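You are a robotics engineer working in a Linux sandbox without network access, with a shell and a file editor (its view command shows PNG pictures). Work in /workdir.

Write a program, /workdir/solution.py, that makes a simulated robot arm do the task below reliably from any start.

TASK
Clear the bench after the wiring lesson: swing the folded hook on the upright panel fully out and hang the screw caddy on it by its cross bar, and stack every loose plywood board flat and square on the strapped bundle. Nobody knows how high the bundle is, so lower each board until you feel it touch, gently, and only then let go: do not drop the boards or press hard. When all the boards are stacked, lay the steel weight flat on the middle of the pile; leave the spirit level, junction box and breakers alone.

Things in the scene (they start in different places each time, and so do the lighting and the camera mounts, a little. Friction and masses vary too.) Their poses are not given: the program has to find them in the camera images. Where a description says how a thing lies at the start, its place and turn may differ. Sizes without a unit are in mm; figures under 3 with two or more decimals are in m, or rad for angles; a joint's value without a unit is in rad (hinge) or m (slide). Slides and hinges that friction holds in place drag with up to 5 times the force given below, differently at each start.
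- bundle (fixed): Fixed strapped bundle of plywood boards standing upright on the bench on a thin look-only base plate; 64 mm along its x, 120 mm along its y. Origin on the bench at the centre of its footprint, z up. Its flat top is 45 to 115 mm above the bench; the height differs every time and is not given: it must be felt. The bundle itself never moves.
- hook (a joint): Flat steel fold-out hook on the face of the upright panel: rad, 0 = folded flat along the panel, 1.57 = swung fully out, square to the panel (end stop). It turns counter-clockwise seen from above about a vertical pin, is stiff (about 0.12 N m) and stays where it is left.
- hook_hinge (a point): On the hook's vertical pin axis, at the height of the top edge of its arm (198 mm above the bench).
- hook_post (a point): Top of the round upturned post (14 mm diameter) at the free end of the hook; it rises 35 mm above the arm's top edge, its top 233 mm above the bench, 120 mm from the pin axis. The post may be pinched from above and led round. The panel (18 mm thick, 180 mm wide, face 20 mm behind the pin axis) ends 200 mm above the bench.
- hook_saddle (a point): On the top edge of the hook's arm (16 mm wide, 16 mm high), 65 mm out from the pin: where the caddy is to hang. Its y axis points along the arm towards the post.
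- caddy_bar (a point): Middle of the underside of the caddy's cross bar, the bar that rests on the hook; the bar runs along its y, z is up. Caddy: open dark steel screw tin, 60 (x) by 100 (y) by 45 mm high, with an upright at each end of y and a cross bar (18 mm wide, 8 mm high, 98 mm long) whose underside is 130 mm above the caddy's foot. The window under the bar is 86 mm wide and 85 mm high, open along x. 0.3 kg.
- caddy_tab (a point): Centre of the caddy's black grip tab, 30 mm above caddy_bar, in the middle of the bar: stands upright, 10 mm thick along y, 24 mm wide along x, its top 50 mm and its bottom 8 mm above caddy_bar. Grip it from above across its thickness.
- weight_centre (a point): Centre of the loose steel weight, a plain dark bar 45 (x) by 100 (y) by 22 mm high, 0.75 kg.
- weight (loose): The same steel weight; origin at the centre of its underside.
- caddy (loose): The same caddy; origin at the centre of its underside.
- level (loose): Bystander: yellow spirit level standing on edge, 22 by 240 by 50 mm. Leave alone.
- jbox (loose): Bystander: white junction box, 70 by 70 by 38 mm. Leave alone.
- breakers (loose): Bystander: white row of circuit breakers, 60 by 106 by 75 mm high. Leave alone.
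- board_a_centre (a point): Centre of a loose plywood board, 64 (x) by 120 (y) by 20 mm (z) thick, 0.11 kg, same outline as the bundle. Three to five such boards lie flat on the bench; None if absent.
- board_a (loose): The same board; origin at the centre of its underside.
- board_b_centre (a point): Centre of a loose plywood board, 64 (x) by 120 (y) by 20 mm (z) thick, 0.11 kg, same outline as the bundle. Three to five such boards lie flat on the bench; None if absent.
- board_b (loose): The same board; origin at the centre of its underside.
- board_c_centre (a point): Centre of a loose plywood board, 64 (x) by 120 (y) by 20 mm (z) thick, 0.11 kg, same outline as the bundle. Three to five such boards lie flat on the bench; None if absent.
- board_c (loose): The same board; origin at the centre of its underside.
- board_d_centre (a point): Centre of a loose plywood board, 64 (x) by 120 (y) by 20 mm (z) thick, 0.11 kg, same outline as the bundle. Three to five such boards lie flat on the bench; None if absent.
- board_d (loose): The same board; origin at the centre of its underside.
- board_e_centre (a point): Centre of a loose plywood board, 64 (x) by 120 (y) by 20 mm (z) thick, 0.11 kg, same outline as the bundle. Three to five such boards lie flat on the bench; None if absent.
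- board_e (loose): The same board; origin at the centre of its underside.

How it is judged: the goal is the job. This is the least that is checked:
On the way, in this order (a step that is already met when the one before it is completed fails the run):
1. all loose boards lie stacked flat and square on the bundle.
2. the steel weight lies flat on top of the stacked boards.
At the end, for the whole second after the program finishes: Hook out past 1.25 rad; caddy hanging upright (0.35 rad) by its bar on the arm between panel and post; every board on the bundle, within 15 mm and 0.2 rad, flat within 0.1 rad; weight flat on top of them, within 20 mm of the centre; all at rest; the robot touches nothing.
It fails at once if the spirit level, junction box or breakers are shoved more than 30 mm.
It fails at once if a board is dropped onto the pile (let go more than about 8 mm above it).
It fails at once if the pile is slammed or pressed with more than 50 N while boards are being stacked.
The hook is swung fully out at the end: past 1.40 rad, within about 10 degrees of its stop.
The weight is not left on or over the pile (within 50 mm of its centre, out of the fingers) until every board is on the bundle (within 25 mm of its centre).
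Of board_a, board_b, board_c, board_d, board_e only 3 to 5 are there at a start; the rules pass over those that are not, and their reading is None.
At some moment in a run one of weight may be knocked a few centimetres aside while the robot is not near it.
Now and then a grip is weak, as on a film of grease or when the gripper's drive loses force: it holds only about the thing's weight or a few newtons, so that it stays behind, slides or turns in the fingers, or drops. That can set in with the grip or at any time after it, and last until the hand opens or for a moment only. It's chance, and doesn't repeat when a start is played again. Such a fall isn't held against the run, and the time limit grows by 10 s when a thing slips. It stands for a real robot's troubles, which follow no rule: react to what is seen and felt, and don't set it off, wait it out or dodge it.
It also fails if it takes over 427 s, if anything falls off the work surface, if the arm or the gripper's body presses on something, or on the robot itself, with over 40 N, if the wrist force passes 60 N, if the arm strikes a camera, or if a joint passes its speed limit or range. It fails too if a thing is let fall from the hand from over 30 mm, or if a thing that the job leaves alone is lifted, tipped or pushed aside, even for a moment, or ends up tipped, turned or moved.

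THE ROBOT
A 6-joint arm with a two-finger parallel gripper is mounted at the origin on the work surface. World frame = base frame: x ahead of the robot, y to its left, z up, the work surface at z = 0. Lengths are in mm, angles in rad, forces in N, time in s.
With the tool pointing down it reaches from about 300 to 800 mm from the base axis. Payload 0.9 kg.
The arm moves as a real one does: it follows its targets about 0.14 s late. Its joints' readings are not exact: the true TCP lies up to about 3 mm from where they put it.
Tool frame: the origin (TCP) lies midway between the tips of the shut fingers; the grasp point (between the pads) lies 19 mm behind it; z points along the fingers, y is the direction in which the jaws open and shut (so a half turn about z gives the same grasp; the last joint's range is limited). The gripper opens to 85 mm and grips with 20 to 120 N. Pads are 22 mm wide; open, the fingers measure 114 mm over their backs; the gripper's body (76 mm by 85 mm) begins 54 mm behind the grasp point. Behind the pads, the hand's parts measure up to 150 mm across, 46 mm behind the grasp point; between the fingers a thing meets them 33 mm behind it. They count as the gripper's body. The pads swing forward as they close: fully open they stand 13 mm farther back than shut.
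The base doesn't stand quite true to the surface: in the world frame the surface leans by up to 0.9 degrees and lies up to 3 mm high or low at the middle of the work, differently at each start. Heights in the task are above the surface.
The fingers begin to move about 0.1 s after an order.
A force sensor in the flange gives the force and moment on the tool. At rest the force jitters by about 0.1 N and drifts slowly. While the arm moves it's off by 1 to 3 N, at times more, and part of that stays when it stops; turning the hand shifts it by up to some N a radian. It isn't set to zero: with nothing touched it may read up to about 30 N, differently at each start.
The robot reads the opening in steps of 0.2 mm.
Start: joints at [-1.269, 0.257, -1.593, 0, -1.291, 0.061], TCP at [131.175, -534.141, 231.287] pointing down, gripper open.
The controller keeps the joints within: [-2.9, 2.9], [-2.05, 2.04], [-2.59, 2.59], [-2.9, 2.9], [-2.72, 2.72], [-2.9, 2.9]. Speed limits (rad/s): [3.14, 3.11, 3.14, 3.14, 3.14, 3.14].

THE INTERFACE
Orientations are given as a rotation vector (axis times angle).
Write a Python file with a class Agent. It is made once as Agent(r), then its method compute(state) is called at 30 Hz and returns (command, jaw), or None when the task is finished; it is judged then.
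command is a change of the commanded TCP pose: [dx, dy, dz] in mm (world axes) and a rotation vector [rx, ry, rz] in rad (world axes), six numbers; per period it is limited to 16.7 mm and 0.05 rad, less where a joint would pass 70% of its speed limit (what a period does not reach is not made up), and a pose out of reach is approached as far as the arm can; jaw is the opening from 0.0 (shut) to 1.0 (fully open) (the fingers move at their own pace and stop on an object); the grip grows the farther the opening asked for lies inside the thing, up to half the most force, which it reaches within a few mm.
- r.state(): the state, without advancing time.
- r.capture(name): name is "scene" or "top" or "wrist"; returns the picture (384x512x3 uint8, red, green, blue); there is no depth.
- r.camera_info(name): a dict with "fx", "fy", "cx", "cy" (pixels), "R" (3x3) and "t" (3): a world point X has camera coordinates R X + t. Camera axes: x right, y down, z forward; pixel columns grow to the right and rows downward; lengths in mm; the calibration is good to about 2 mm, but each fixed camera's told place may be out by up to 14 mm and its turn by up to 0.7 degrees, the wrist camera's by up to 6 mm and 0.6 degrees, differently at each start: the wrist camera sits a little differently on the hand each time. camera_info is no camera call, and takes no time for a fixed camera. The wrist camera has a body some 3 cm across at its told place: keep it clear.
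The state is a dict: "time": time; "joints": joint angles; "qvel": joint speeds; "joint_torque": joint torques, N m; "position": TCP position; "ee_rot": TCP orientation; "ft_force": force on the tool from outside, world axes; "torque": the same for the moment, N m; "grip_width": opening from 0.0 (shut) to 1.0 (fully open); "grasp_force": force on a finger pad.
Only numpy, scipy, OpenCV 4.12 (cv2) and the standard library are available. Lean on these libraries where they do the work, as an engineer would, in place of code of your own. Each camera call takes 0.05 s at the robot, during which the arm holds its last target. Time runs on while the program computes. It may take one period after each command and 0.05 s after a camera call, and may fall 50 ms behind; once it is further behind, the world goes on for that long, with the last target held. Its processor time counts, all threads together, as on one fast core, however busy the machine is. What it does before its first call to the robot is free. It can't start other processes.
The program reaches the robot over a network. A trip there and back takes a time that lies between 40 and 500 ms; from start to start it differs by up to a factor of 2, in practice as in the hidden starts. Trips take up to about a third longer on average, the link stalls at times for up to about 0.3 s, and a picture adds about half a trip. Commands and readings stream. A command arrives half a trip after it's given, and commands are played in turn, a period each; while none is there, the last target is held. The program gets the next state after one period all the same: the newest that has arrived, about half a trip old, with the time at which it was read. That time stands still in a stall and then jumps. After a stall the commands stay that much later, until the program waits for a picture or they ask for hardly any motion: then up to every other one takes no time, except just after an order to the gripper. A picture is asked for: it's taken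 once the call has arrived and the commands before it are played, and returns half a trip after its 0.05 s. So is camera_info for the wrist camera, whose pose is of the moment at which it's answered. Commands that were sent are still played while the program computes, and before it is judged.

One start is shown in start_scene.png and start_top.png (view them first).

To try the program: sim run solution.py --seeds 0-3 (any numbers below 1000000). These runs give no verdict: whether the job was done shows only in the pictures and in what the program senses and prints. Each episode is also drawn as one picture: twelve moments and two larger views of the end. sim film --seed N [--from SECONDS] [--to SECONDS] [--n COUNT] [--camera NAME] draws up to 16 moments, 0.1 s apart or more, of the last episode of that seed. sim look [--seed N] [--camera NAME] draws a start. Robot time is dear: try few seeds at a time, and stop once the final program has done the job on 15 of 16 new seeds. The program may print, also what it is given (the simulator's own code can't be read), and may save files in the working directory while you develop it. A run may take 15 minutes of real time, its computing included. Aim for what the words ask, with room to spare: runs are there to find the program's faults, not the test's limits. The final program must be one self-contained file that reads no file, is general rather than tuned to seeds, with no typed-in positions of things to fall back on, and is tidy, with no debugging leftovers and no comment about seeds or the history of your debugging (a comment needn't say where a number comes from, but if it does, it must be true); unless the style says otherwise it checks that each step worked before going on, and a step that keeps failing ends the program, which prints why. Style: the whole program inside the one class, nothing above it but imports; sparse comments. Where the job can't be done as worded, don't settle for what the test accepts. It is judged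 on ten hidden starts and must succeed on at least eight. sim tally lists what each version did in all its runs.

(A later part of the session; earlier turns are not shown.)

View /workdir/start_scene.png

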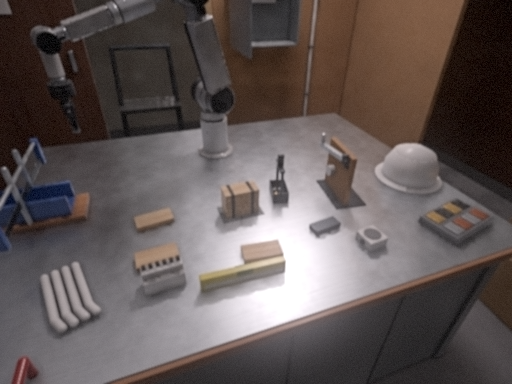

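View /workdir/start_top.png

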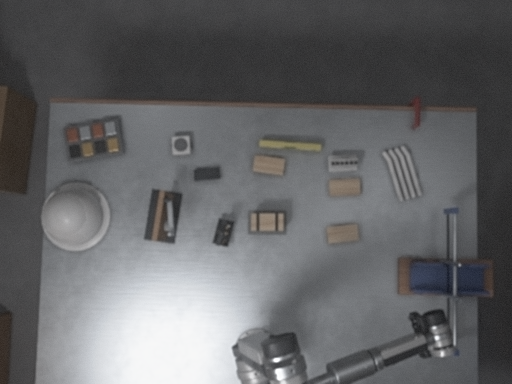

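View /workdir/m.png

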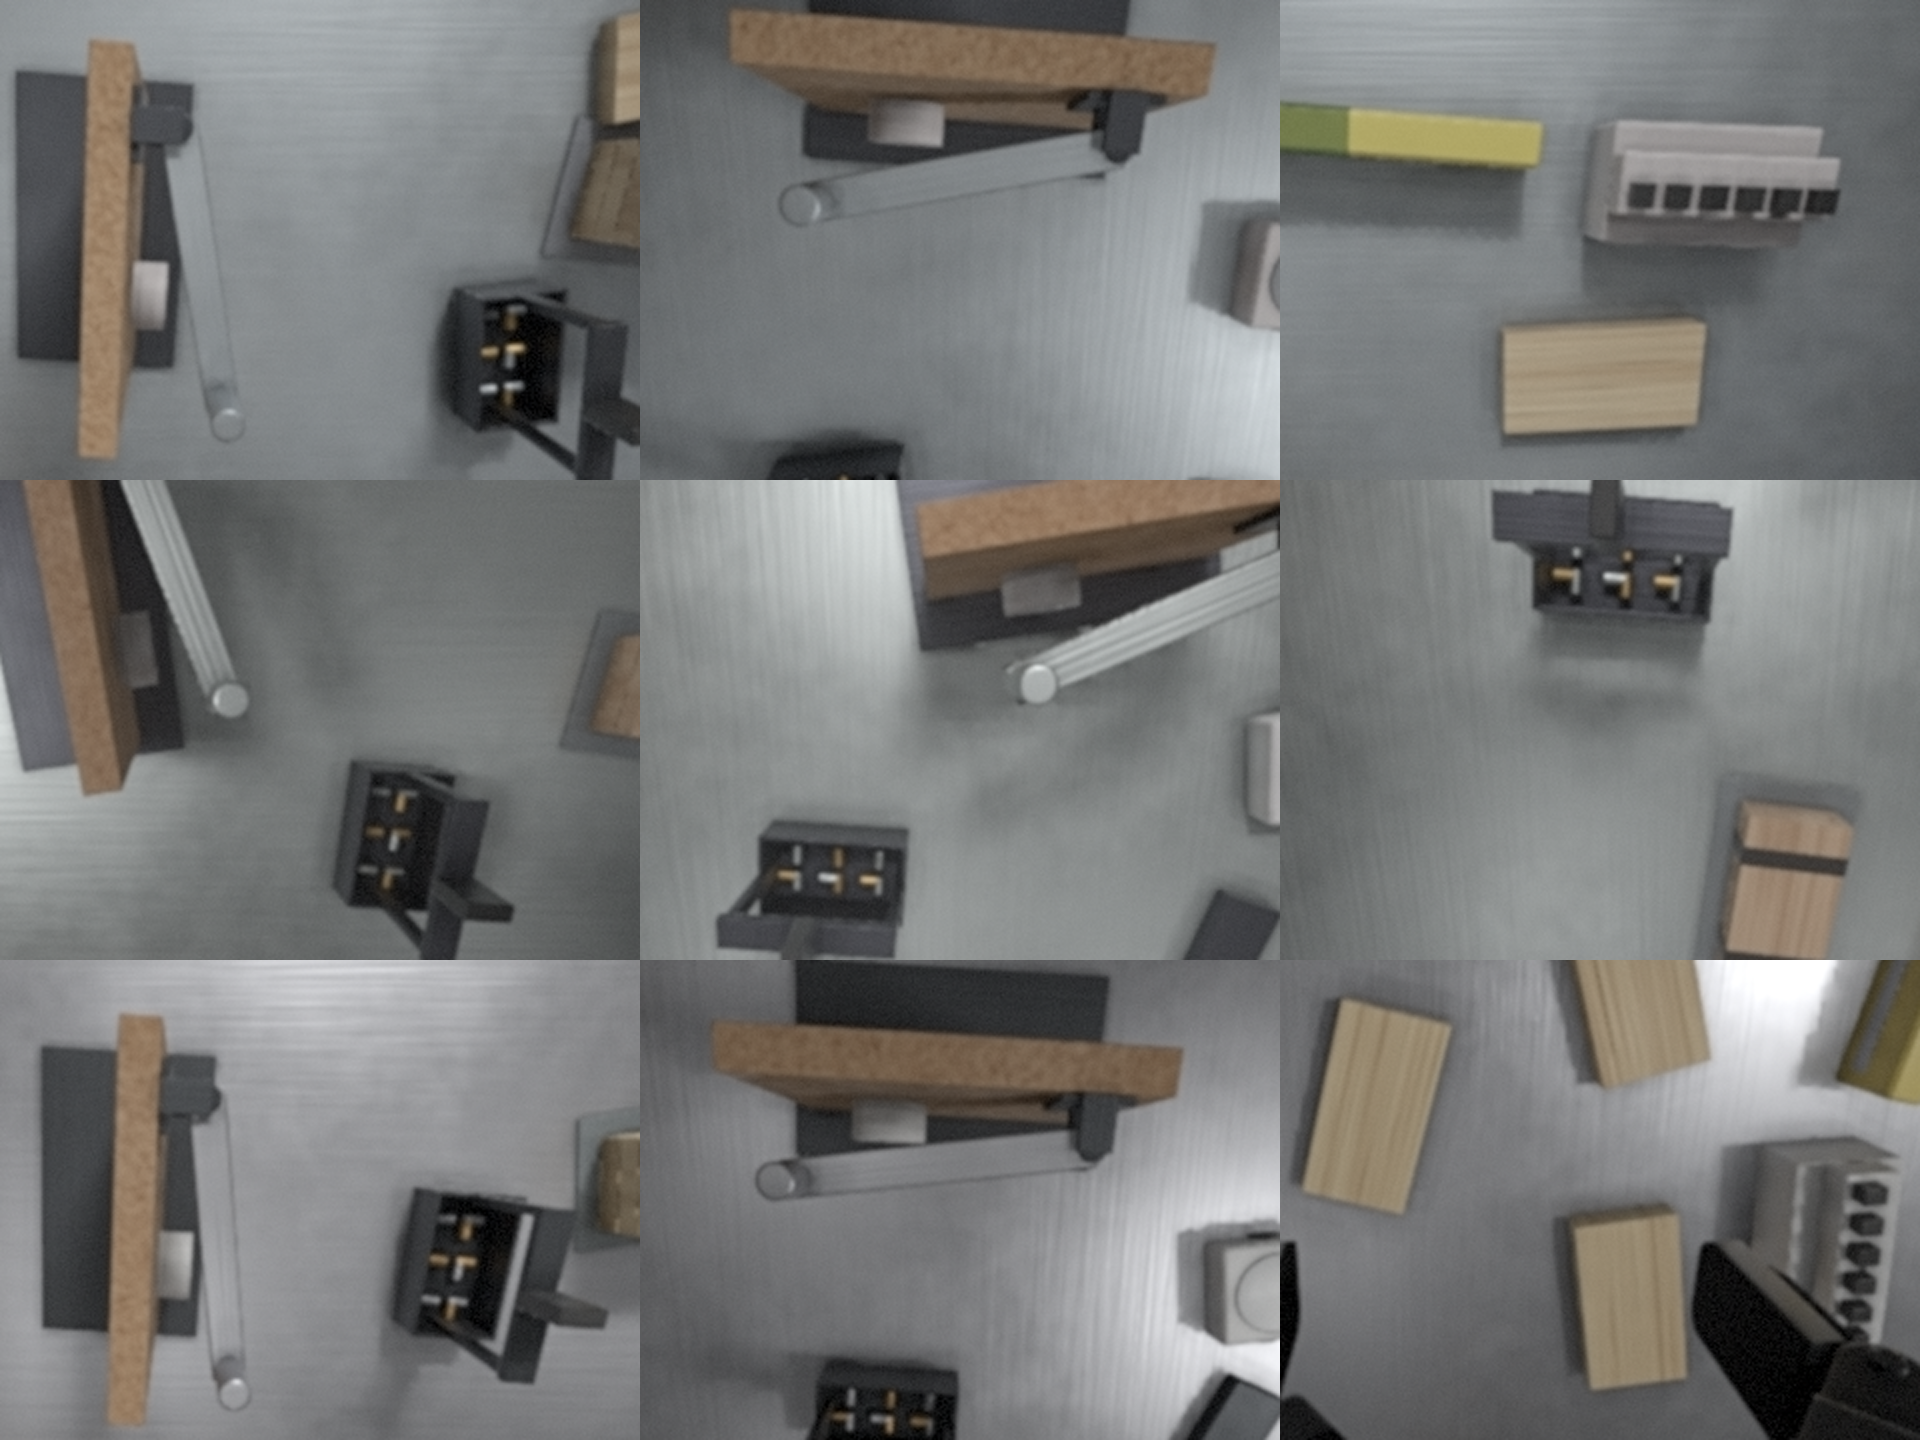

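```bash
cd /workdir; cat > p_head.py <<'E'
import itertools
from types import SimpleNamespace

import cv2
import numpy as np
from scipy.ndimage import map_coordinates
from scipy.optimize import least_squares
from scipy.spatial.transform import Rotation


class Agent:
    """Swings the hook out, hangs the caddy, stacks the boards by feel and lays the weight on top.

    Poses are in the bench frame (z = 0 on the bench), which is estimated together with the wrist
    camera's mount. A thing's pose is q = (x, y, z, yaw, pitch, roll, extra); extra is the bundle's
    height or the hook's angle. The panel's frame lies under the pin, x along the folded hook.
    """

    # Boxes as (x0, x1, y0, y1, z0, z1).
    SHAPES = {
        "board": [(-32, 32, -60, 60, 0, 20)],
        "weight": [(-22.5, 22.5, -50, 50, 0, 22)],
        "level": [(-11, 11, -120, 120, 0, 50)],
        "jbox": [(-35, 35, -35, 35, 0, 38)],
        "breakers": [(-30, 30, -53, 53, 0, 48), (-15, 15, -53, 53, 48, 68), (-6, 6, -50, 50, 68, 75)],
        "caddy": [(-30, 30, -50, 50, 0, 45), (-9, 9, -49, 49, 130, 138), (-12, 12, -5, 5, 138, 180),
                  (-8, 8, -49, -43, 45, 130), (-8, 8, 43, 49, 45, 130)],
        "panel": [(-30, 150, -38, -20, 0, 200)],
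    }
    HOOK = [(12, 127, -8, 8, 182, 198), (113, 127, -7, 7, 198, 233)]
    POST_RADIUS = 120.0
E
cat > p_vis.py <<'E'

    # ---------------------------------------------------------------- geometry

    @staticmethod
    def turn(yaw, pitch=0.0, roll=0.0):
        return Rotation.from_euler("ZYX", [yaw, pitch, roll]).as_matrix()

    @staticmethod
    def wrap(angle, period=2 * np.pi):
        return (angle + period / 2) % period - period / 2

    @staticmethod
    def thing(kind, x, y, yaw, z=0.0, extra=0.0):
        return SimpleNamespace(kind=kind, q=np.array([x, y, z, yaw, 0.0, 0.0, extra]), support=0.0)

    def boxes(self, t):
        """The thing's boxes as (rotation, origin, low corner, high corner)."""
        rot = self.turn(*t.q[3:6])
        shape = [(-32, 32, -60, 60, 0, t.q[6])] if t.kind == "bundle" else self.SHAPES[t.kind]
        parts = [(rot, b) for b in shape]
        if t.kind == "panel":
            parts += [(rot @ self.turn(t.q[6]), b) for b in self.HOOK]
        return [(r, t.q[:3], np.array(b[::2], float), np.array(b[1::2], float)) for r, b in parts]

    def wireframe(self, t, step):
        """Points on the thing's edges, their directions, and whether `extra` moves them."""
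        lines = []

        def add_box(b, moves=False, axes=(0, 1, 2), heights=(4, 5)):
            for axis in axes:
                for corner in itertools.product((0, 1), (2, 3), heights if axis < 2 else (4, 5)):
                    if corner[axis] % 2 == 0:
                        a = np.array([b[i] for i in corner], float)
                        e = a.copy()
                        e[axis] = b[2 * axis + 1]
                        lines.append((a, e, moves and (t.kind == "panel" or axis < 2 and corner[2] == 5)))

        if t.kind == "bundle":
            add_box((-32, 32, -60, 60, 0, t.q[6]), True)
        elif t.kind == "panel":
            add_box(self.SHAPES["panel"][0], heights=(5,))
            add_box(self.HOOK[0], True, (0,), (5,))
            rim = [np.array([self.POST_RADIUS + 7 * np.cos(a), 7 * np.sin(a), 233]) for a in np.arange(21) * np.pi / 10]
            lines += [(a, e, True) for a, e in zip(rim, rim[1:])]
        else:
            for b in self.SHAPES[t.kind][:2 if t.kind == "breakers" else 3]:
                add_box(b)
        points, directions, moving = [], [], []
        for a, e, moves in lines:
            length = np.linalg.norm(e - a)
            n = max(1, round(length / step))
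            points.append(a + np.outer((np.arange(n) + 0.5) / n, e - a))
            directions += [(e - a) / length] * n
            moving += [moves] * n
        points, moving = np.vstack(points), np.array(moving)
        if t.kind == "bundle":
            points[moving, 2] = 0.0
        return points, np.array(directions), moving

    def posed(self, kind, q, points, moving):
        points = points.copy()
        if kind == "bundle":
            points[moving, 2] += q[6]
        elif kind == "panel":
            points[moving] = points[moving] @ self.turn(q[6]).T
        return points @ self.turn(*q[3:6]).T + q[:3]

    def bench(self, calib=None):
        """Rotation and origin of the bench frame in the robot's frame."""
        c = self.calib if calib is None else calib
        rot = Rotation.from_rotvec([c[7], c[8], 0]).as_matrix()
        middle = np.array([550.0, 0, 0])
        return rot, middle - rot @ middle + [0, 0, c[6]]

    def camera(self, view, calib=None):
        """Axes and centre of the wrist camera in the bench frame."""
        c = self.calib if calib is None else calib
        rot, origin = self.bench(c)
        axes = rot.T @ view.rot @ self.mount_rot @ Rotation.from_rotvec(c[3:6]).as_matrix()
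        return axes, rot.T @ (view.pos + view.rot @ (self.mount_pos + c[:3]) - origin)

    def project(self, points, camera):
        p = (points - camera[1]) @ camera[0]
        return p[..., :2] / np.maximum(p[..., 2:], 1.0) * self.focal + self.centre

    # ---------------------------------------------------------------- top camera

    def scan(self, image, info):
        """Rough poses of everything within reach, by matching patterns to the rectified top view."""
        cell, x0, y0 = 4.0, 150.0, -660.0
        gx, gy = np.meshgrid(x0 + cell * np.arange(210), y0 + cell * np.arange(330), indexing="ij")
        p = np.dstack([gx, gy, np.full_like(gx, 20)]) @ np.array(info["R"]).T + info["t"]
        u, v = info["fx"] * p[..., 0] / p[..., 2] + info["cx"], info["fy"] * p[..., 1] / p[..., 2] + info["cy"]
        flat = cv2.remap(image, u.astype("f4"), v.astype("f4"), cv2.INTER_LINEAR, borderMode=cv2.BORDER_REPLICATE)
        eye = -np.array(info["R"]).T @ info["t"]
        ratio = np.log((flat.astype("f4") + 8) / (cv2.medianBlur(flat, 71).astype("f4") + 8))
        light = ratio.mean(2)
        warm = ratio[..., 0] - ratio[..., 2]
        wood = np.clip((warm - 0.08) / 0.14, 0, 1)
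        yellow = np.clip((ratio[..., 1] - ratio[..., 2] - 0.15) / 0.4, 0, 1)
        grey = np.log((flat.mean(2, dtype="f4") + 8) / (cv2.medianBlur(flat, 41).mean(2, dtype="f4") + 8))
        free = (np.hypot(gx, gy) > 290) & (np.hypot(gx, gy) < 890)
        yaws = np.arange(24) * np.pi / 24
        kx, ky = np.meshgrid(*[cell * np.arange(-36, 37)] * 2, indexing="ij")

        def patch(x, y, yaw, cx, cy, sx, sy):
            a, b = x * np.cos(yaw) + y * np.sin(yaw) - cx, y * np.cos(yaw) - x * np.sin(yaw) - cy
            return np.clip((sx / 2 - abs(a)) / cell + 0.5, 0, 1) * np.clip((sy / 2 - abs(b)) / cell + 0.5, 0, 1)

        def mean(channel, *rects):
            kernels = (sum(patch(kx, ky, yaw, *r) for r in rects) for yaw in yaws)
            return np.array([cv2.filter2D(channel, -1, (k / k.sum()).astype("f4")) for k in kernels])

        def sides(sx, sy, gap=9):
            return [(s * (sx / 2 + gap), 0, 8, sy) for s in (1, -1)], [(0, s * (sy / 2 + gap), sx, 8) for s in (1, -1)]

        def peaks(kind, score, height, size, count=1, least=-np.inf):
            found = []
            while len(found) < count:
                best = np.unravel_index(np.where(free, score, -np.inf).argmax(), score.shape)
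                if score[best] < least:
                    break
                x, y, yaw = gx[best[1:]], gy[best[1:]], yaws[best[0]]
                free[patch(gx - x, gy - y, yaw, 0, 0, size[0] + 40, size[1] + 40) > 0] = False
                xy = eye[:2] + (np.array([x, y]) - eye[:2]) * (eye[2] - height) / (eye[2] - 20)
                found.append(self.thing(kind, *(xy + self.top_shift), yaw))
                found[-1].peak, found[-1].rough = best, xy
            return found

        found = peaks("level", mean(yellow, (0, 0, 18, 236)) - mean(yellow, *sides(22, 240)[0]), 50, (22, 240))
        along, ends = sides(64, 120)
        score = mean(wood, (0, 0, 58, 114)) - 0.5 * mean(wood, *along) - 0.3 * mean(wood, *ends)
        blocks = peaks("board", score, 20, (64, 120), 7, 0.5)
        straps = (mean(light, (0, 0, 50, 40), (0, 53, 50, 8), (0, -53, 50, 8))
                  - mean(light, (0, 36, 50, 10), (0, -36, 50, 10)))
        for t in blocks:
            k, i, j = t.peak
            t.straps = straps[k, i - 2:i + 3, j - 2:j + 3].max()
        along, ends = sides(20, 198)
        score = (mean(wood, (0, 0, 16, 190)) - np.minimum(mean(wood, along[0]), mean(wood, along[1]))
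                 - 0.5 * mean(wood, *ends) - 0.5 * mean(np.clip(light, -0.6, 0), (0, 0, 110, 190)))
        found += blocks + peaks("panel", score, 200, (130, 200))
        dark = np.clip(-grey, -0.1, 1.2) * (1 - wood)
        found += peaks("caddy", mean(dark, (0, 0, 56, 96)) - 0.5 * mean(dark, *sum(sides(60, 100), [])), 40, (60, 100))
        score = mean(light - wood, (20, 0, 16, 96), (-20, 0, 16, 96)) - mean(light, (0, 0, 8, 96))
        score -= abs(mean(light, (20, 0, 16, 96)) - mean(light, (-20, 0, 16, 96))) + mean(abs(light), *sides(64, 112)[0])
        found += peaks("breakers", score, 75, (60, 106), 2, 0.0)
        ring = [(s * 30, 0, 8, 66) for s in (1, -1)] + [(0, s * 30, 66, 8) for s in (1, -1)]
        score = 2 * mean(light - wood, *ring) - mean(light, (0, 0, 32, 32)) - mean(light, *sum(sides(70, 70), []))
        found += peaks("jbox", score - 0.7 * abs(mean(light, (0, 0, 32, 32))), 38, (70, 70), 2, 0.0)
        along, ends = sides(45, 100, 7)
        around = np.array([mean(dark, r) for r in along + ends])
        score = mean(dark, (0, 0, 40, 94)) - 0.5 * around.max(0) - 0.5 * around.mean(0)
        return found + peaks("weight", score, 22, (45, 100), 3, 0.03)

    # ---------------------------------------------------------------- wrist camera

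    def make_view(self, image, state):
        rgb = cv2.GaussianBlur(image.astype("f4"), (0, 0), 0.7)
        grey = rgb.mean(2)
        scale = 1 / (cv2.blur(grey, (13, 13)) + 25)
        channels = (grey, 1.5 * cv2.GaussianBlur(rgb[..., 0] - rgb[..., 2], (0, 0), 0.6))
        (ax, ay), (bx, by) = [[cv2.Sobel(c, -1, *d, scale=1 / 8) * scale for d in ((1, 0), (0, 1))] for c in channels]
        return SimpleNamespace(image=image, gradients=(ax, ay, bx, by), strength=None, opening=85 * state["grip_width"],
                               pos=np.array(state["position"]), rot=Rotation.from_rotvec(state["ee_rot"]).as_matrix())

    @staticmethod
    def edge_strength(view):
        """How much of an edge lies near each pixel, for eight directions of its normal."""
        if view.strength is None:
            ax, ay, bx, by = view.gradients
            layers = []
            for a in np.arange(8) * np.pi / 8:
                c, s = float(np.cos(a)), float(np.sin(a))
                across = cv2.magnitude(c * ax + s * ay, c * bx + s * by)
                along = cv2.magnitude(c * ay - s * ax, c * by - s * bx)
                layers.append(cv2.GaussianBlur(np.clip((across - along) / 0.07, 0, 1), (0, 0), 1.3))
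            view.strength = np.array(layers)
        return view.strength

    def hand_boxes(self, opening, pos, rot):
        """Fingers, knuckles, body and camera of the hand at a given opening."""
        half, back = opening / 2, self.pad_setback(opening)
        parts = [(-38, 38, -43, 43, -200, -73)]
        for side in (1, -1):
            for width, inner, outer, z0, z1 in ((11, 0, 14.5, 0, 38), (14, 0, 24, 36, 46), (20, -12, 32.5, 44, 85)):
                y = sorted((side * (half + inner), side * (half + outer)))
                parts.append((-width, width, *y, -back - z1, -back - z0))
        boxes = [(rot, pos, np.array(b[::2], float), np.array(b[1::2], float)) for b in parts]
        return boxes + [(rot, pos, self.mount_pos - [20, 20, 60], self.mount_pos + 20)]

    @staticmethod
    def pad_setback(opening):
        return 57.2 - np.sqrt(57.5 ** 2 - (opening / 2 - 5.5) ** 2)

    def tool_pose(self, view):
        rot, origin = self.bench()
        return rot.T @ (view.pos - origin), rot.T @ view.rot

    def visible(self, t, view, step, others=()):
        """The thing's edge points that the view shows, with their pixels and image normals."""
        points, directions, moving = self.wireframe(t, step)
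        camera = self.camera(view)
        world = self.posed(t.kind, t.q, points, moving)
        pixels = self.project(world, camera)
        tangent = self.project(self.posed(t.kind, t.q, points + directions, moving), camera) - pixels
        length = np.linalg.norm(tangent, axis=1)
        keep = (pixels > 6).all(1) & (pixels < [505, 340]).all(1) & (length > 0.25)
        blockers = [(b, -0.3) for b in self.boxes(t)] + [(b, -0.3) for o in others if o is not t for b in self.boxes(o)]
        blockers += [(b, 4.0) for b in self.hand_boxes(view.opening, *self.tool_pose(view))[:-1]]
        for (rot, origin, low, high), grow in blockers:
            eye, ray = (camera[1] - origin) @ rot, (world - camera[1]) @ rot + 1e-9
            a, b = (low - grow - eye) / ray, (high + grow - eye) / ray
            enter, leave = np.minimum(a, b).max(1), np.maximum(a, b).min(1)
            keep &= (enter > leave) | (enter > 1) | (leave < 0)
        normals = tangent[:, ::-1] * [1, -1] / (length[:, None] + 1e-9)
        return points[keep], moving[keep], pixels[keep], normals[keep]

    def search(self, t, views, reach, yaw_range, extras=None, others=(), pitch=2.5):
        """Moves the thing to where its edges match best, on a grid of poses; returns the score."""
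        line = np.arange(-(reach // pitch), reach // pitch + 1) * pitch
        shifts = np.array([(x, y, 0) for x in line for y in line], "f4")
        turns = np.arange(-(yaw_range // 0.05), yaw_range // 0.05 + 1) * 0.05
        start, best = t.q.copy(), (-1.0, t.q.copy())
        for extra, group in itertools.product([t.q[6]] if extras is None else extras,
                                              np.array_split(turns, 1 + len(turns) // 10)):
            t.q = start.copy()
            t.q[3], t.q[6] = start[3] + group.mean(), extra
            seen = [(v, self.camera(v), *self.visible(t, v, 10, others)) for v in views]
            for turn in group:
                q = t.q.copy()
                q[3] = start[3] + turn
                total, count = np.zeros(len(shifts)), 8
                for view, (axes, eye), points, moving, _, normals in seen:
                    angle = np.arctan2(normals[:, 1], normals[:, 0]) - (turn - group.mean())
                    layer = np.round(angle / np.pi * 8).astype(int) % 8
                    p = ((self.posed(t.kind, q, points, moving) - eye) @ axes).astype("f4")
                    d = (shifts @ axes).astype("f4")
                    depth = np.maximum(p[:, 2] + d[:, 2:], 1)
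                    u, v = [((p[:, i] + d[:, i:i + 1]) / depth * float(self.focal[i]) + float(self.centre[i] + 0.5))
                            .clip(0, size).astype(int) for i, size in ((0, 511), (1, 383))]
                    total += self.edge_strength(view)[layer, v, u].sum(1)
                    count += len(points)
                if total.max() / count > best[0]:
                    q[:3] += shifts[total.argmax()]
                    best = (total.max() / count, q)
        t.q = best[1]
        return best[0]

    def measure(self, t, view, reach, others):
        """The image edge nearest to each visible edge point; also the number of points tried."""
        points, moving, pixels, normals = self.visible(t, view, 4, others)
        offsets = np.arange(-reach, reach + 0.1, 0.5)
        along = normals[:, ::-1] * [-1, 1]
        at = (pixels[:, None, None] + offsets[:, None, None] * normals[:, None, None]
              + np.array([-1.5, 0, 1.5])[:, None] * along[:, None, None])
        ax, ay, bx, by = [map_coordinates(g, [at[..., 1], at[..., 0]], order=1).mean(2) for g in view.gradients]
        nx, ny = normals[:, :1], normals[:, 1:]
        profile = np.hypot(ax * nx + ay * ny, bx * nx + by * ny)
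        left, middle, right = profile[:, :-2], profile[:, 1:-1], profile[:, 2:]
        merit = np.sqrt(middle) * np.exp(-(offsets[1:-1] / reach) ** 2)
        merit *= (middle >= left) & (middle > right) & (middle > 0.018)
        pick = np.arange(len(points)), merit.argmax(1)
        good = merit[pick] > 0
        shift = offsets[1:-1][pick[1]] + 0.25 * (left - right)[pick] / (left + right - 2 * middle - 1e-9)[pick]
        return SimpleNamespace(thing=t, view=view, points=points[good], moving=moving[good], normals=normals[good],
                               pixels=(pixels + shift[:, None] * normals)[good], tried=len(points),
                               weight=np.clip(middle[pick][good] / 0.06, 0.4, 1),
                               close=int((abs(shift[good]) < 1.2).sum()))

    def solve(self, things, matches, free=(0, 1, 3), calibrate=False):
        """Least squares over the things' free pose numbers and, on request, the calibration."""
        columns = [list(free) + [6] * (t.kind in ("bundle", "panel")) for t in things]
        unit = np.array([1, 1, 1, 0.015, 0.015, 0.015, 1])
        prior = np.array([3.5, 3.5, 3.5, 0.007, 0.007, 0.007, 3.5, 0.01, 0.01])
        units = [(unit * ([1] * 6 + [0.01 if t.kind == "panel" else 1]))[c] for t, c in zip(things, columns)]
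        cuts = np.cumsum([len(c) for c in columns])
        matches = [m for m in matches if len(m.points)]
        views = {id(m.view): m.view for m in matches}

        def unpack(x):
            poses = {}
            for t, c, scale, part in zip(things, columns, units, np.split(x, cuts)):
                poses[id(t)] = t.q.copy()
                poses[id(t)][c] += part * scale
            return poses, self.calib + x[cuts[-1]:] * prior if calibrate else self.calib

        def residuals(x):
            poses, calib = unpack(x)
            cameras = {key: self.camera(view, calib) for key, view in views.items()}
            out = [0.02 * x, 2 * calib / prior * calibrate]
            for m in matches:
                world = self.posed(m.thing.kind, poses[id(m.thing)], m.points, m.moving)
                error = ((self.project(world, cameras[id(m.view)]) - m.pixels) * m.normals).sum(1)
                out.append(m.weight * error / (1 + (error / 0.8) ** 2) ** 0.3)
            return np.concatenate(out)

        poses, self.calib = unpack(least_squares(residuals, np.zeros(cuts[-1] + 9 * calibrate), max_nfev=6).x)
        for t in things:
            t.q = poses[id(t)]

    def refine(self, things, views, others=(), free=(0, 1, 3), calibrate=False, reaches=(4, 2.5)):
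        """Fits the things to the image edges; `support` is the share of their edges that is found."""
        for reach in reaches:
            self.solve(things, [self.measure(t, v, reach, others) for t in things for v in views], free, calibrate)
        for t in things:
            matches = [self.measure(t, v, 2.5, others) for v in views]
            t.support = sum(m.close for m in matches) / max(sum(m.tried for m in matches), 40)
E
cat > off.py <<'E'
import pickle,sys,time,numpy as np,cv2
from scipy.spatial.transform import Rotation
np.set_printoptions(precision=3,suppress=True,linewidth=160)
exec(open('p_head.py').read()+open('p_vis.py').read())
def load(n):
    log,sh=pickle.load(open(f'd/s{n}.pk','rb'))
    a=Agent.__new__(Agent); _,_,ci,st=sh[2]
    R=Rotation.from_rotvec(st['ee_rot']).as_matrix(); Rc=np.array(ci['R'])
    a.mount_pos=R.T@(-Rc.T@ci['t']-st['position']); a.mount_rot=R.T@Rc.T
    a.focal=np.array([ci['fx'],ci['fy']]); a.centre=np.array([ci['cx'],ci['cy']]); a.calib=np.zeros(9); a.top_shift=np.zeros(2)
    return a,sh
def draw(a,v,things,others=None,z=2):
    im=cv2.resize(v.image[...,::-1],None,fx=z,fy=z,interpolation=cv2.INTER_CUBIC)
    for t in things:
        for p in a.visible(t,v,4,things if others is None else others)[2]:
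            cv2.circle(im,tuple(((p+.5)*z*8-4).astype(int).tolist()),6,(0,0,255),-1,cv2.LINE_AA,3)
    return im
E
cat > t_top.py <<'E'
from off import *
a,sh=load(21); ci=sh[0][2]
col=dict(level=(0,255,255),board=(0,255,0),panel=(255,0,0),caddy=(0,0,255),breakers=(255,255,0),jbox=(255,0,255),weight=(0,128,255))
out=[]
for i in range(60):
    im=cv2.imread(f'tops/{i}.png'); t0=time.process_time(); f=a.scan(im[...,::-1].copy(),ci); dt=time.process_time()-t0
    print(i,round(dt,1),np.round([t.straps for t in f if t.kind=='board'],2))
    im=cv2.resize(im,None,fx=1.2,fy=1.2); seen=set()
    for t in f:
        H=dict(panel=200,level=50,breakers=75).get(t.kind,20)
        b=(-9,9,-90,90) if t.kind=='panel' else a.SHAPES[t.kind][0]
        P=np.array([[b[0],b[2],H],[b[1],b[2],H],[b[1],b[3],H],[b[0],b[3],H]])@a.turn(t.q[3]).T+t.q[:3]
        p=P@ci['R'].T+ci['t']; p=(p[:,:2]/p[:,2:]*ci['fx']+[ci['cx'],ci['cy']])*1.2
        if t.kind in seen and t.kind!='board': cv2.circle(im,tuple(p.mean(0).astype(int).tolist()),3,col[t.kind],-1)
        else: cv2.polylines(im,[p.astype(np.int32)],True,col[t.kind],1)
        seen.add(t.kind)
    im=im[130:370,140:530].copy(); cv2.putText(im,str(i),(3,15),0,.5,(0,0,255)); out.append(im)
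for k in range(2): cv2.imwrite(f'm{k}.png',np.vstack([np.hstack(out[i:i+5]) for i in range(30*k,30*k+30,5)]))
E
python3 t_top.py
```

View /workdir/m0.png

View /workdir/m1.png

```text
0 2.8 [0.   0.01 0.08 0.01 0.   0.61 0.05]
1 2.5 [-0.01  0.01 -0.    0.64  0.    0.    0.03]
Traceback (most recent call last):
  File "/workdir/t_top.py", line 6, in <module>
    im=cv2.imread(f'tops/{i}.png'); t0=time.process_time(); f=a.scan(im[...,::-1].copy(),ci); dt=time.process_time()-t0
                                                              ~~~~~~^^^^^^^^^^^^^^^^^^^^^^^^
  File "<string>", line 169, in scan
ValueError: zero-size array to reduction operation maximum which has no identity
```

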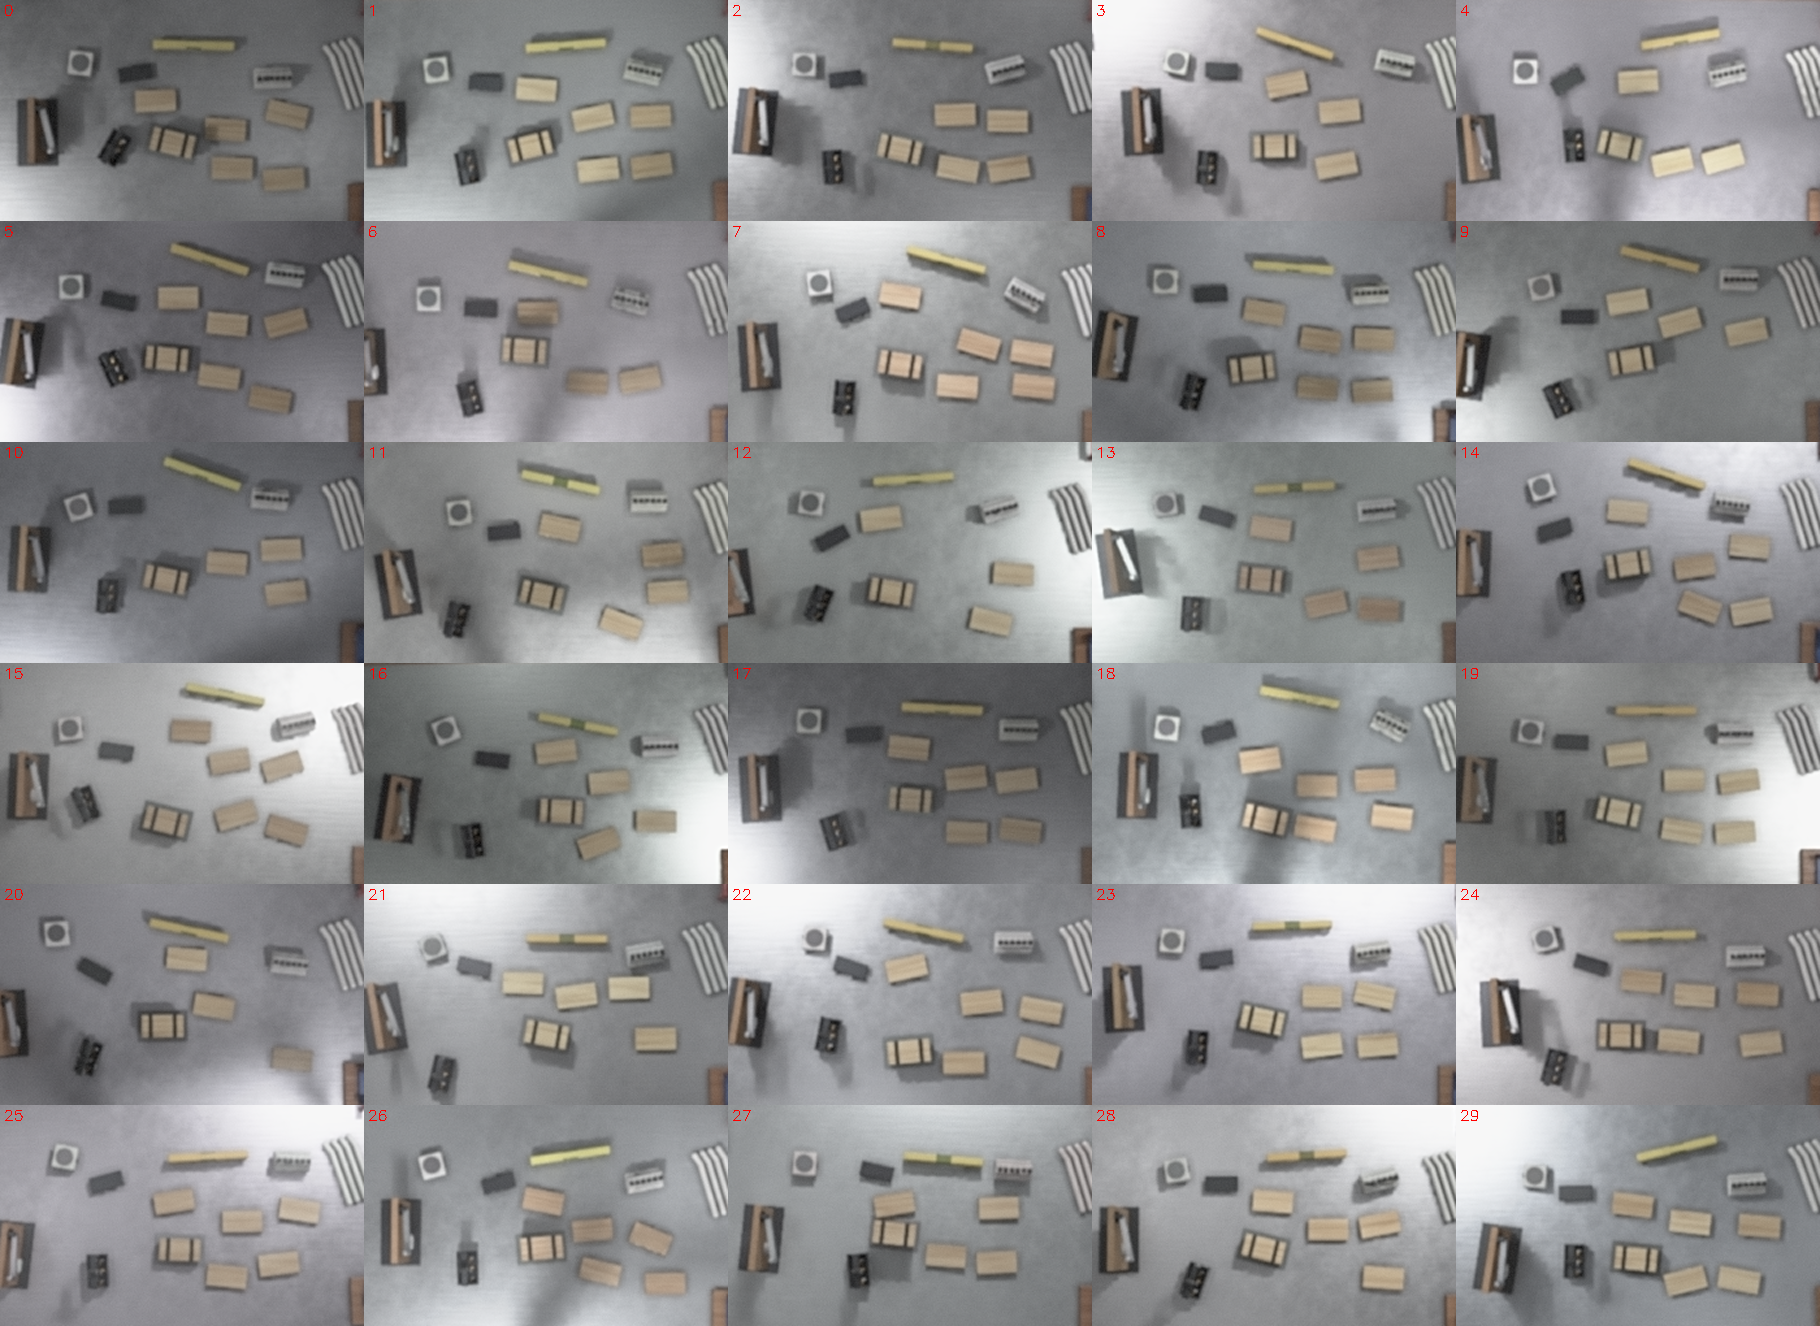

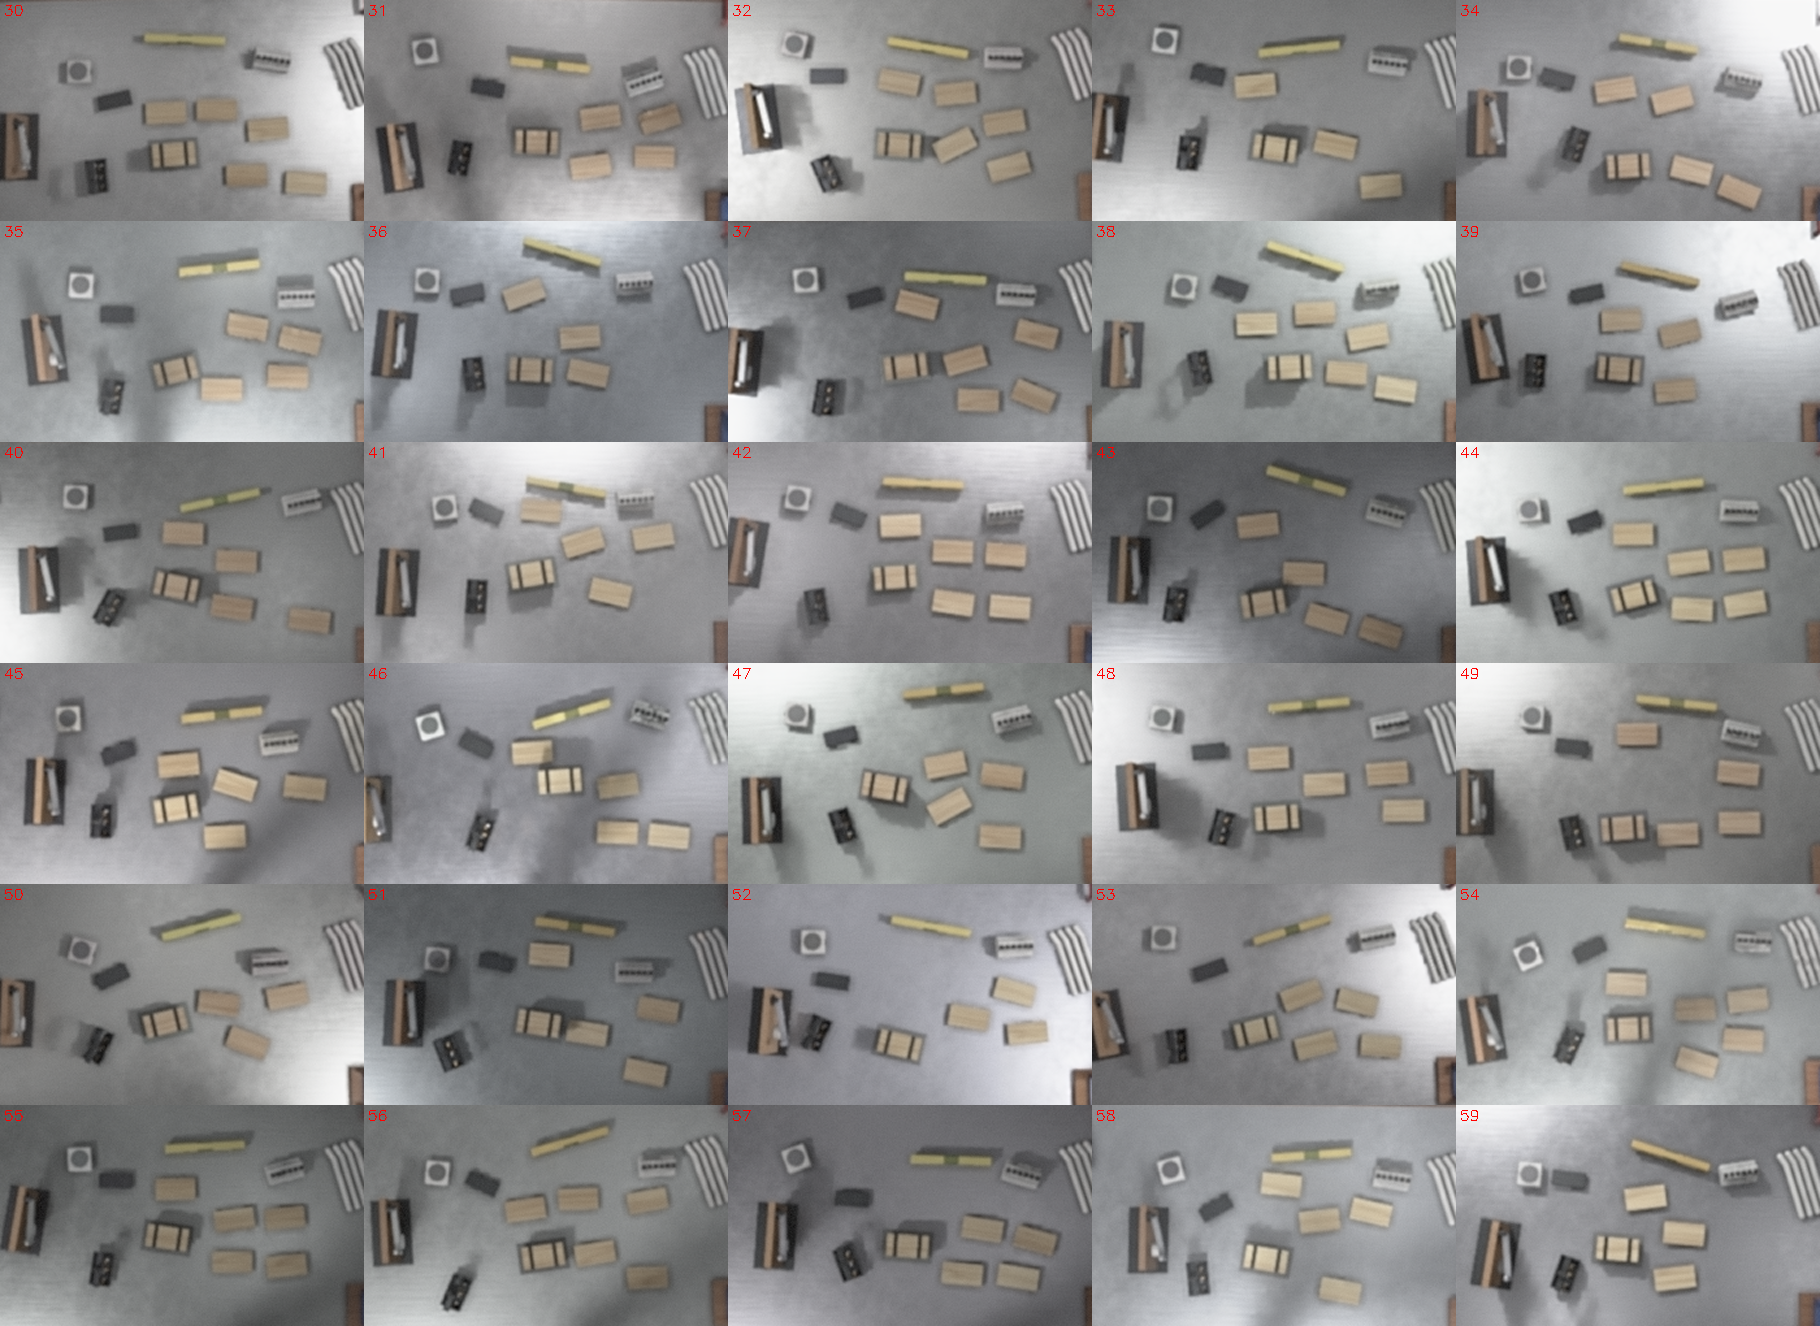

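```bash
cd /workdir; python3 - <<'E'
s=open('p_vis.py').read()
s=s.replace("free = (np.hypot(gx, gy) > 290) & (np.hypot(gx, gy) < 890)","free = (np.hypot(gx, gy) > 290) & (np.hypot(gx, gy) < 880) & (abs(np.arctan2(gy, gx)) < 0.95) & (abs(gy) < 560)")
s=s.replace("        kx, ky = np.meshgrid(*[cell * np.arange(-36, 37)] * 2, indexing=\"ij\")\n","")
s=s.replace("""            kernels = (sum(""","""            n = int(max(np.hypot(abs(cx) + sx / 2, abs(cy) + sy / 2) for cx, cy, sx, sy in rects) / cell) + 1
            kx, ky = cell * np.mgrid[-n:n + 1, -n:n + 1]
            kernels = (sum(""")
s=s.replace("4.0, 150.0, -660.0","4.0, 150.0, -620.0").replace("np.arange(210)","np.arange(200)").replace("np.arange(330)","np.arange(310)")
open('p_vis.py','w').write(s)
E
python3 t_top.py
```

```text
0 2.0 [0.   0.01 0.08 0.01 0.   0.61 0.05]
1 2.0 [-0.01  0.01 -0.    0.64  0.    0.    0.11]
2 1.9 [0.   0.   0.62 0.01 0.   0.06]
3 1.9 [-0.01  0.    0.54 -0.    0.15]
4 2.0 [-0.    0.61  0.    0.02  0.14  0.01]
5 2.2 [ 0.01  0.01  0.   -0.01  0.01  0.59  0.06]
6 2.1 [ 0.    0.02 -0.    0.52  0.03  0.18]
7 2.0 [ 0.02  0.   -0.    0.    0.61  0.01  0.05]
8 2.1 [-0.    0.01  0.    0.    0.01  0.62 -0.  ]
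9 2.1 [ 0.    0.01 -0.    0.63  0.1 ]
10 2.1 [0.   0.54 0.   0.01 0.04 0.13]
11 2.0 [0.01 0.59 0.   0.01 0.07 0.01 0.13]
12 2.0 [0.   0.6  0.01 0.01 0.   0.18]
13 2.1 [ 0.01 -0.   -0.    0.45  0.  ]
14 2.2 [0.   0.59 0.02 0.   0.01 0.   0.  ]
15 2.1 [0.02 0.01 0.46 0.01 0.06 0.01 0.02]
16 1.8 [ 0.55  0.02 -0.    0.05  0.01  0.01]
17 1.7 [0.   0.   0.01 0.5  0.   0.  ]
18 1.8 [ 0.   -0.    0.01  0.01  0.02  0.65  0.01]
19 2.1 [0.   0.03 0.58 0.04 0.06]
20 2.0 [-0.    0.01  0.58  0.02  0.14  0.01]
21 2.1 [0.   0.   0.58 0.01 0.07 0.  ]
22 2.0 [0.01 0.01 0.   0.01 0.   0.64 0.08]
23 1.9 [ 0.   -0.    0.62  0.01  0.02  0.    0.15]
24 1.9 [0.01 0.   0.01 0.01 0.57 0.01 0.07]
25 1.9 [0.01 0.01 0.47 0.   0.15]
26 1.9 [ 0.    0.01 -0.01 -0.    0.01  0.56  0.11]
27 2.0 [-0.01  0.   -0.01  0.05  0.    0.11]
28 2.0 [ 0.   -0.    0.61  0.    0.    0.04  0.14]
29 1.9 [0.   0.   0.   0.01 0.   0.63 0.06]
30 1.9 [0.01 0.01 0.02 0.   0.01 0.56 0.03]
31 2.0 [ 0.01  0.6  -0.    0.    0.15  0.09]
32 2.1 [0.   0.51 0.01 0.01 0.17 0.  ]
33 2.0 [ 0.   -0.01  0.65  0.01  0.05  0.23]
34 1.9 [-0.    0.   -0.    0.53 -0.    0.04  0.08]
35 1.8 [ 0.01  0.01  0.5   0.09  0.   -0.    0.09]
36 1.8 [0.   0.52 0.   0.   0.06 0.1 ]
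37 1.8 [-0.01  0.01  0.6   0.01  0.01  0.  ]
38 2.0 [0.   0.   0.59 0.   0.01 0.02 0.1 ]
39 2.1 [0.03 0.01 0.6  0.04 0.01 0.11]
40 2.0 [ 0.   -0.    0.01  0.01  0.54  0.  ]
41 2.0 [0.01 0.57 0.02 0.   0.14 0.  ]
42 2.0 [0.01 0.   0.01 0.   0.54 0.01 0.03]
43 1.8 [ 0.02 -0.    0.    0.    0.58  0.02  0.21]
44 1.7 [0.01 0.   0.01 0.   0.   0.63 0.08]
45 1.8 [0.   0.01 0.01 0.01 0.66 0.04 0.13]
46 1.9 [0.09 0.01 0.01 0.01 0.05 0.62 0.13]
47 2.0 [0.01 0.   0.   0.64 0.   0.09 0.22]
48 2.0 [0.01 0.   0.01 0.01 0.64 0.17]
49 2.0 [ 0.    0.01 -0.    0.    0.53]
50 2.0 [ 0.01  0.    0.01  0.61 -0.03  0.21]
51 2.0 [0.   0.   0.   0.05 0.61 0.05 0.16]
52 2.0 [0.03 0.01 0.58 0.01 0.07 0.15]
53 2.0 [0.6  0.02 0.02 0.02 0.   0.01 0.14]
54 2.1 [ 0.1  -0.    0.   -0.    0.48  0.01  0.1 ]
55 2.2 [0.   0.   0.56 0.02 0.   0.01 0.21]
56 2.1 [-0.    0.01 -0.01  0.01  0.59  0.01  0.09]
57 1.9 [ 0.    0.    0.61 -0.    0.04  0.16]
58 1.9 [-0.   -0.   -0.    0.01  0.56  0.11  0.12]
59 1.9 [0.01 0.   0.   0.06 0.66 0.09]
```

View /workdir/m0.png

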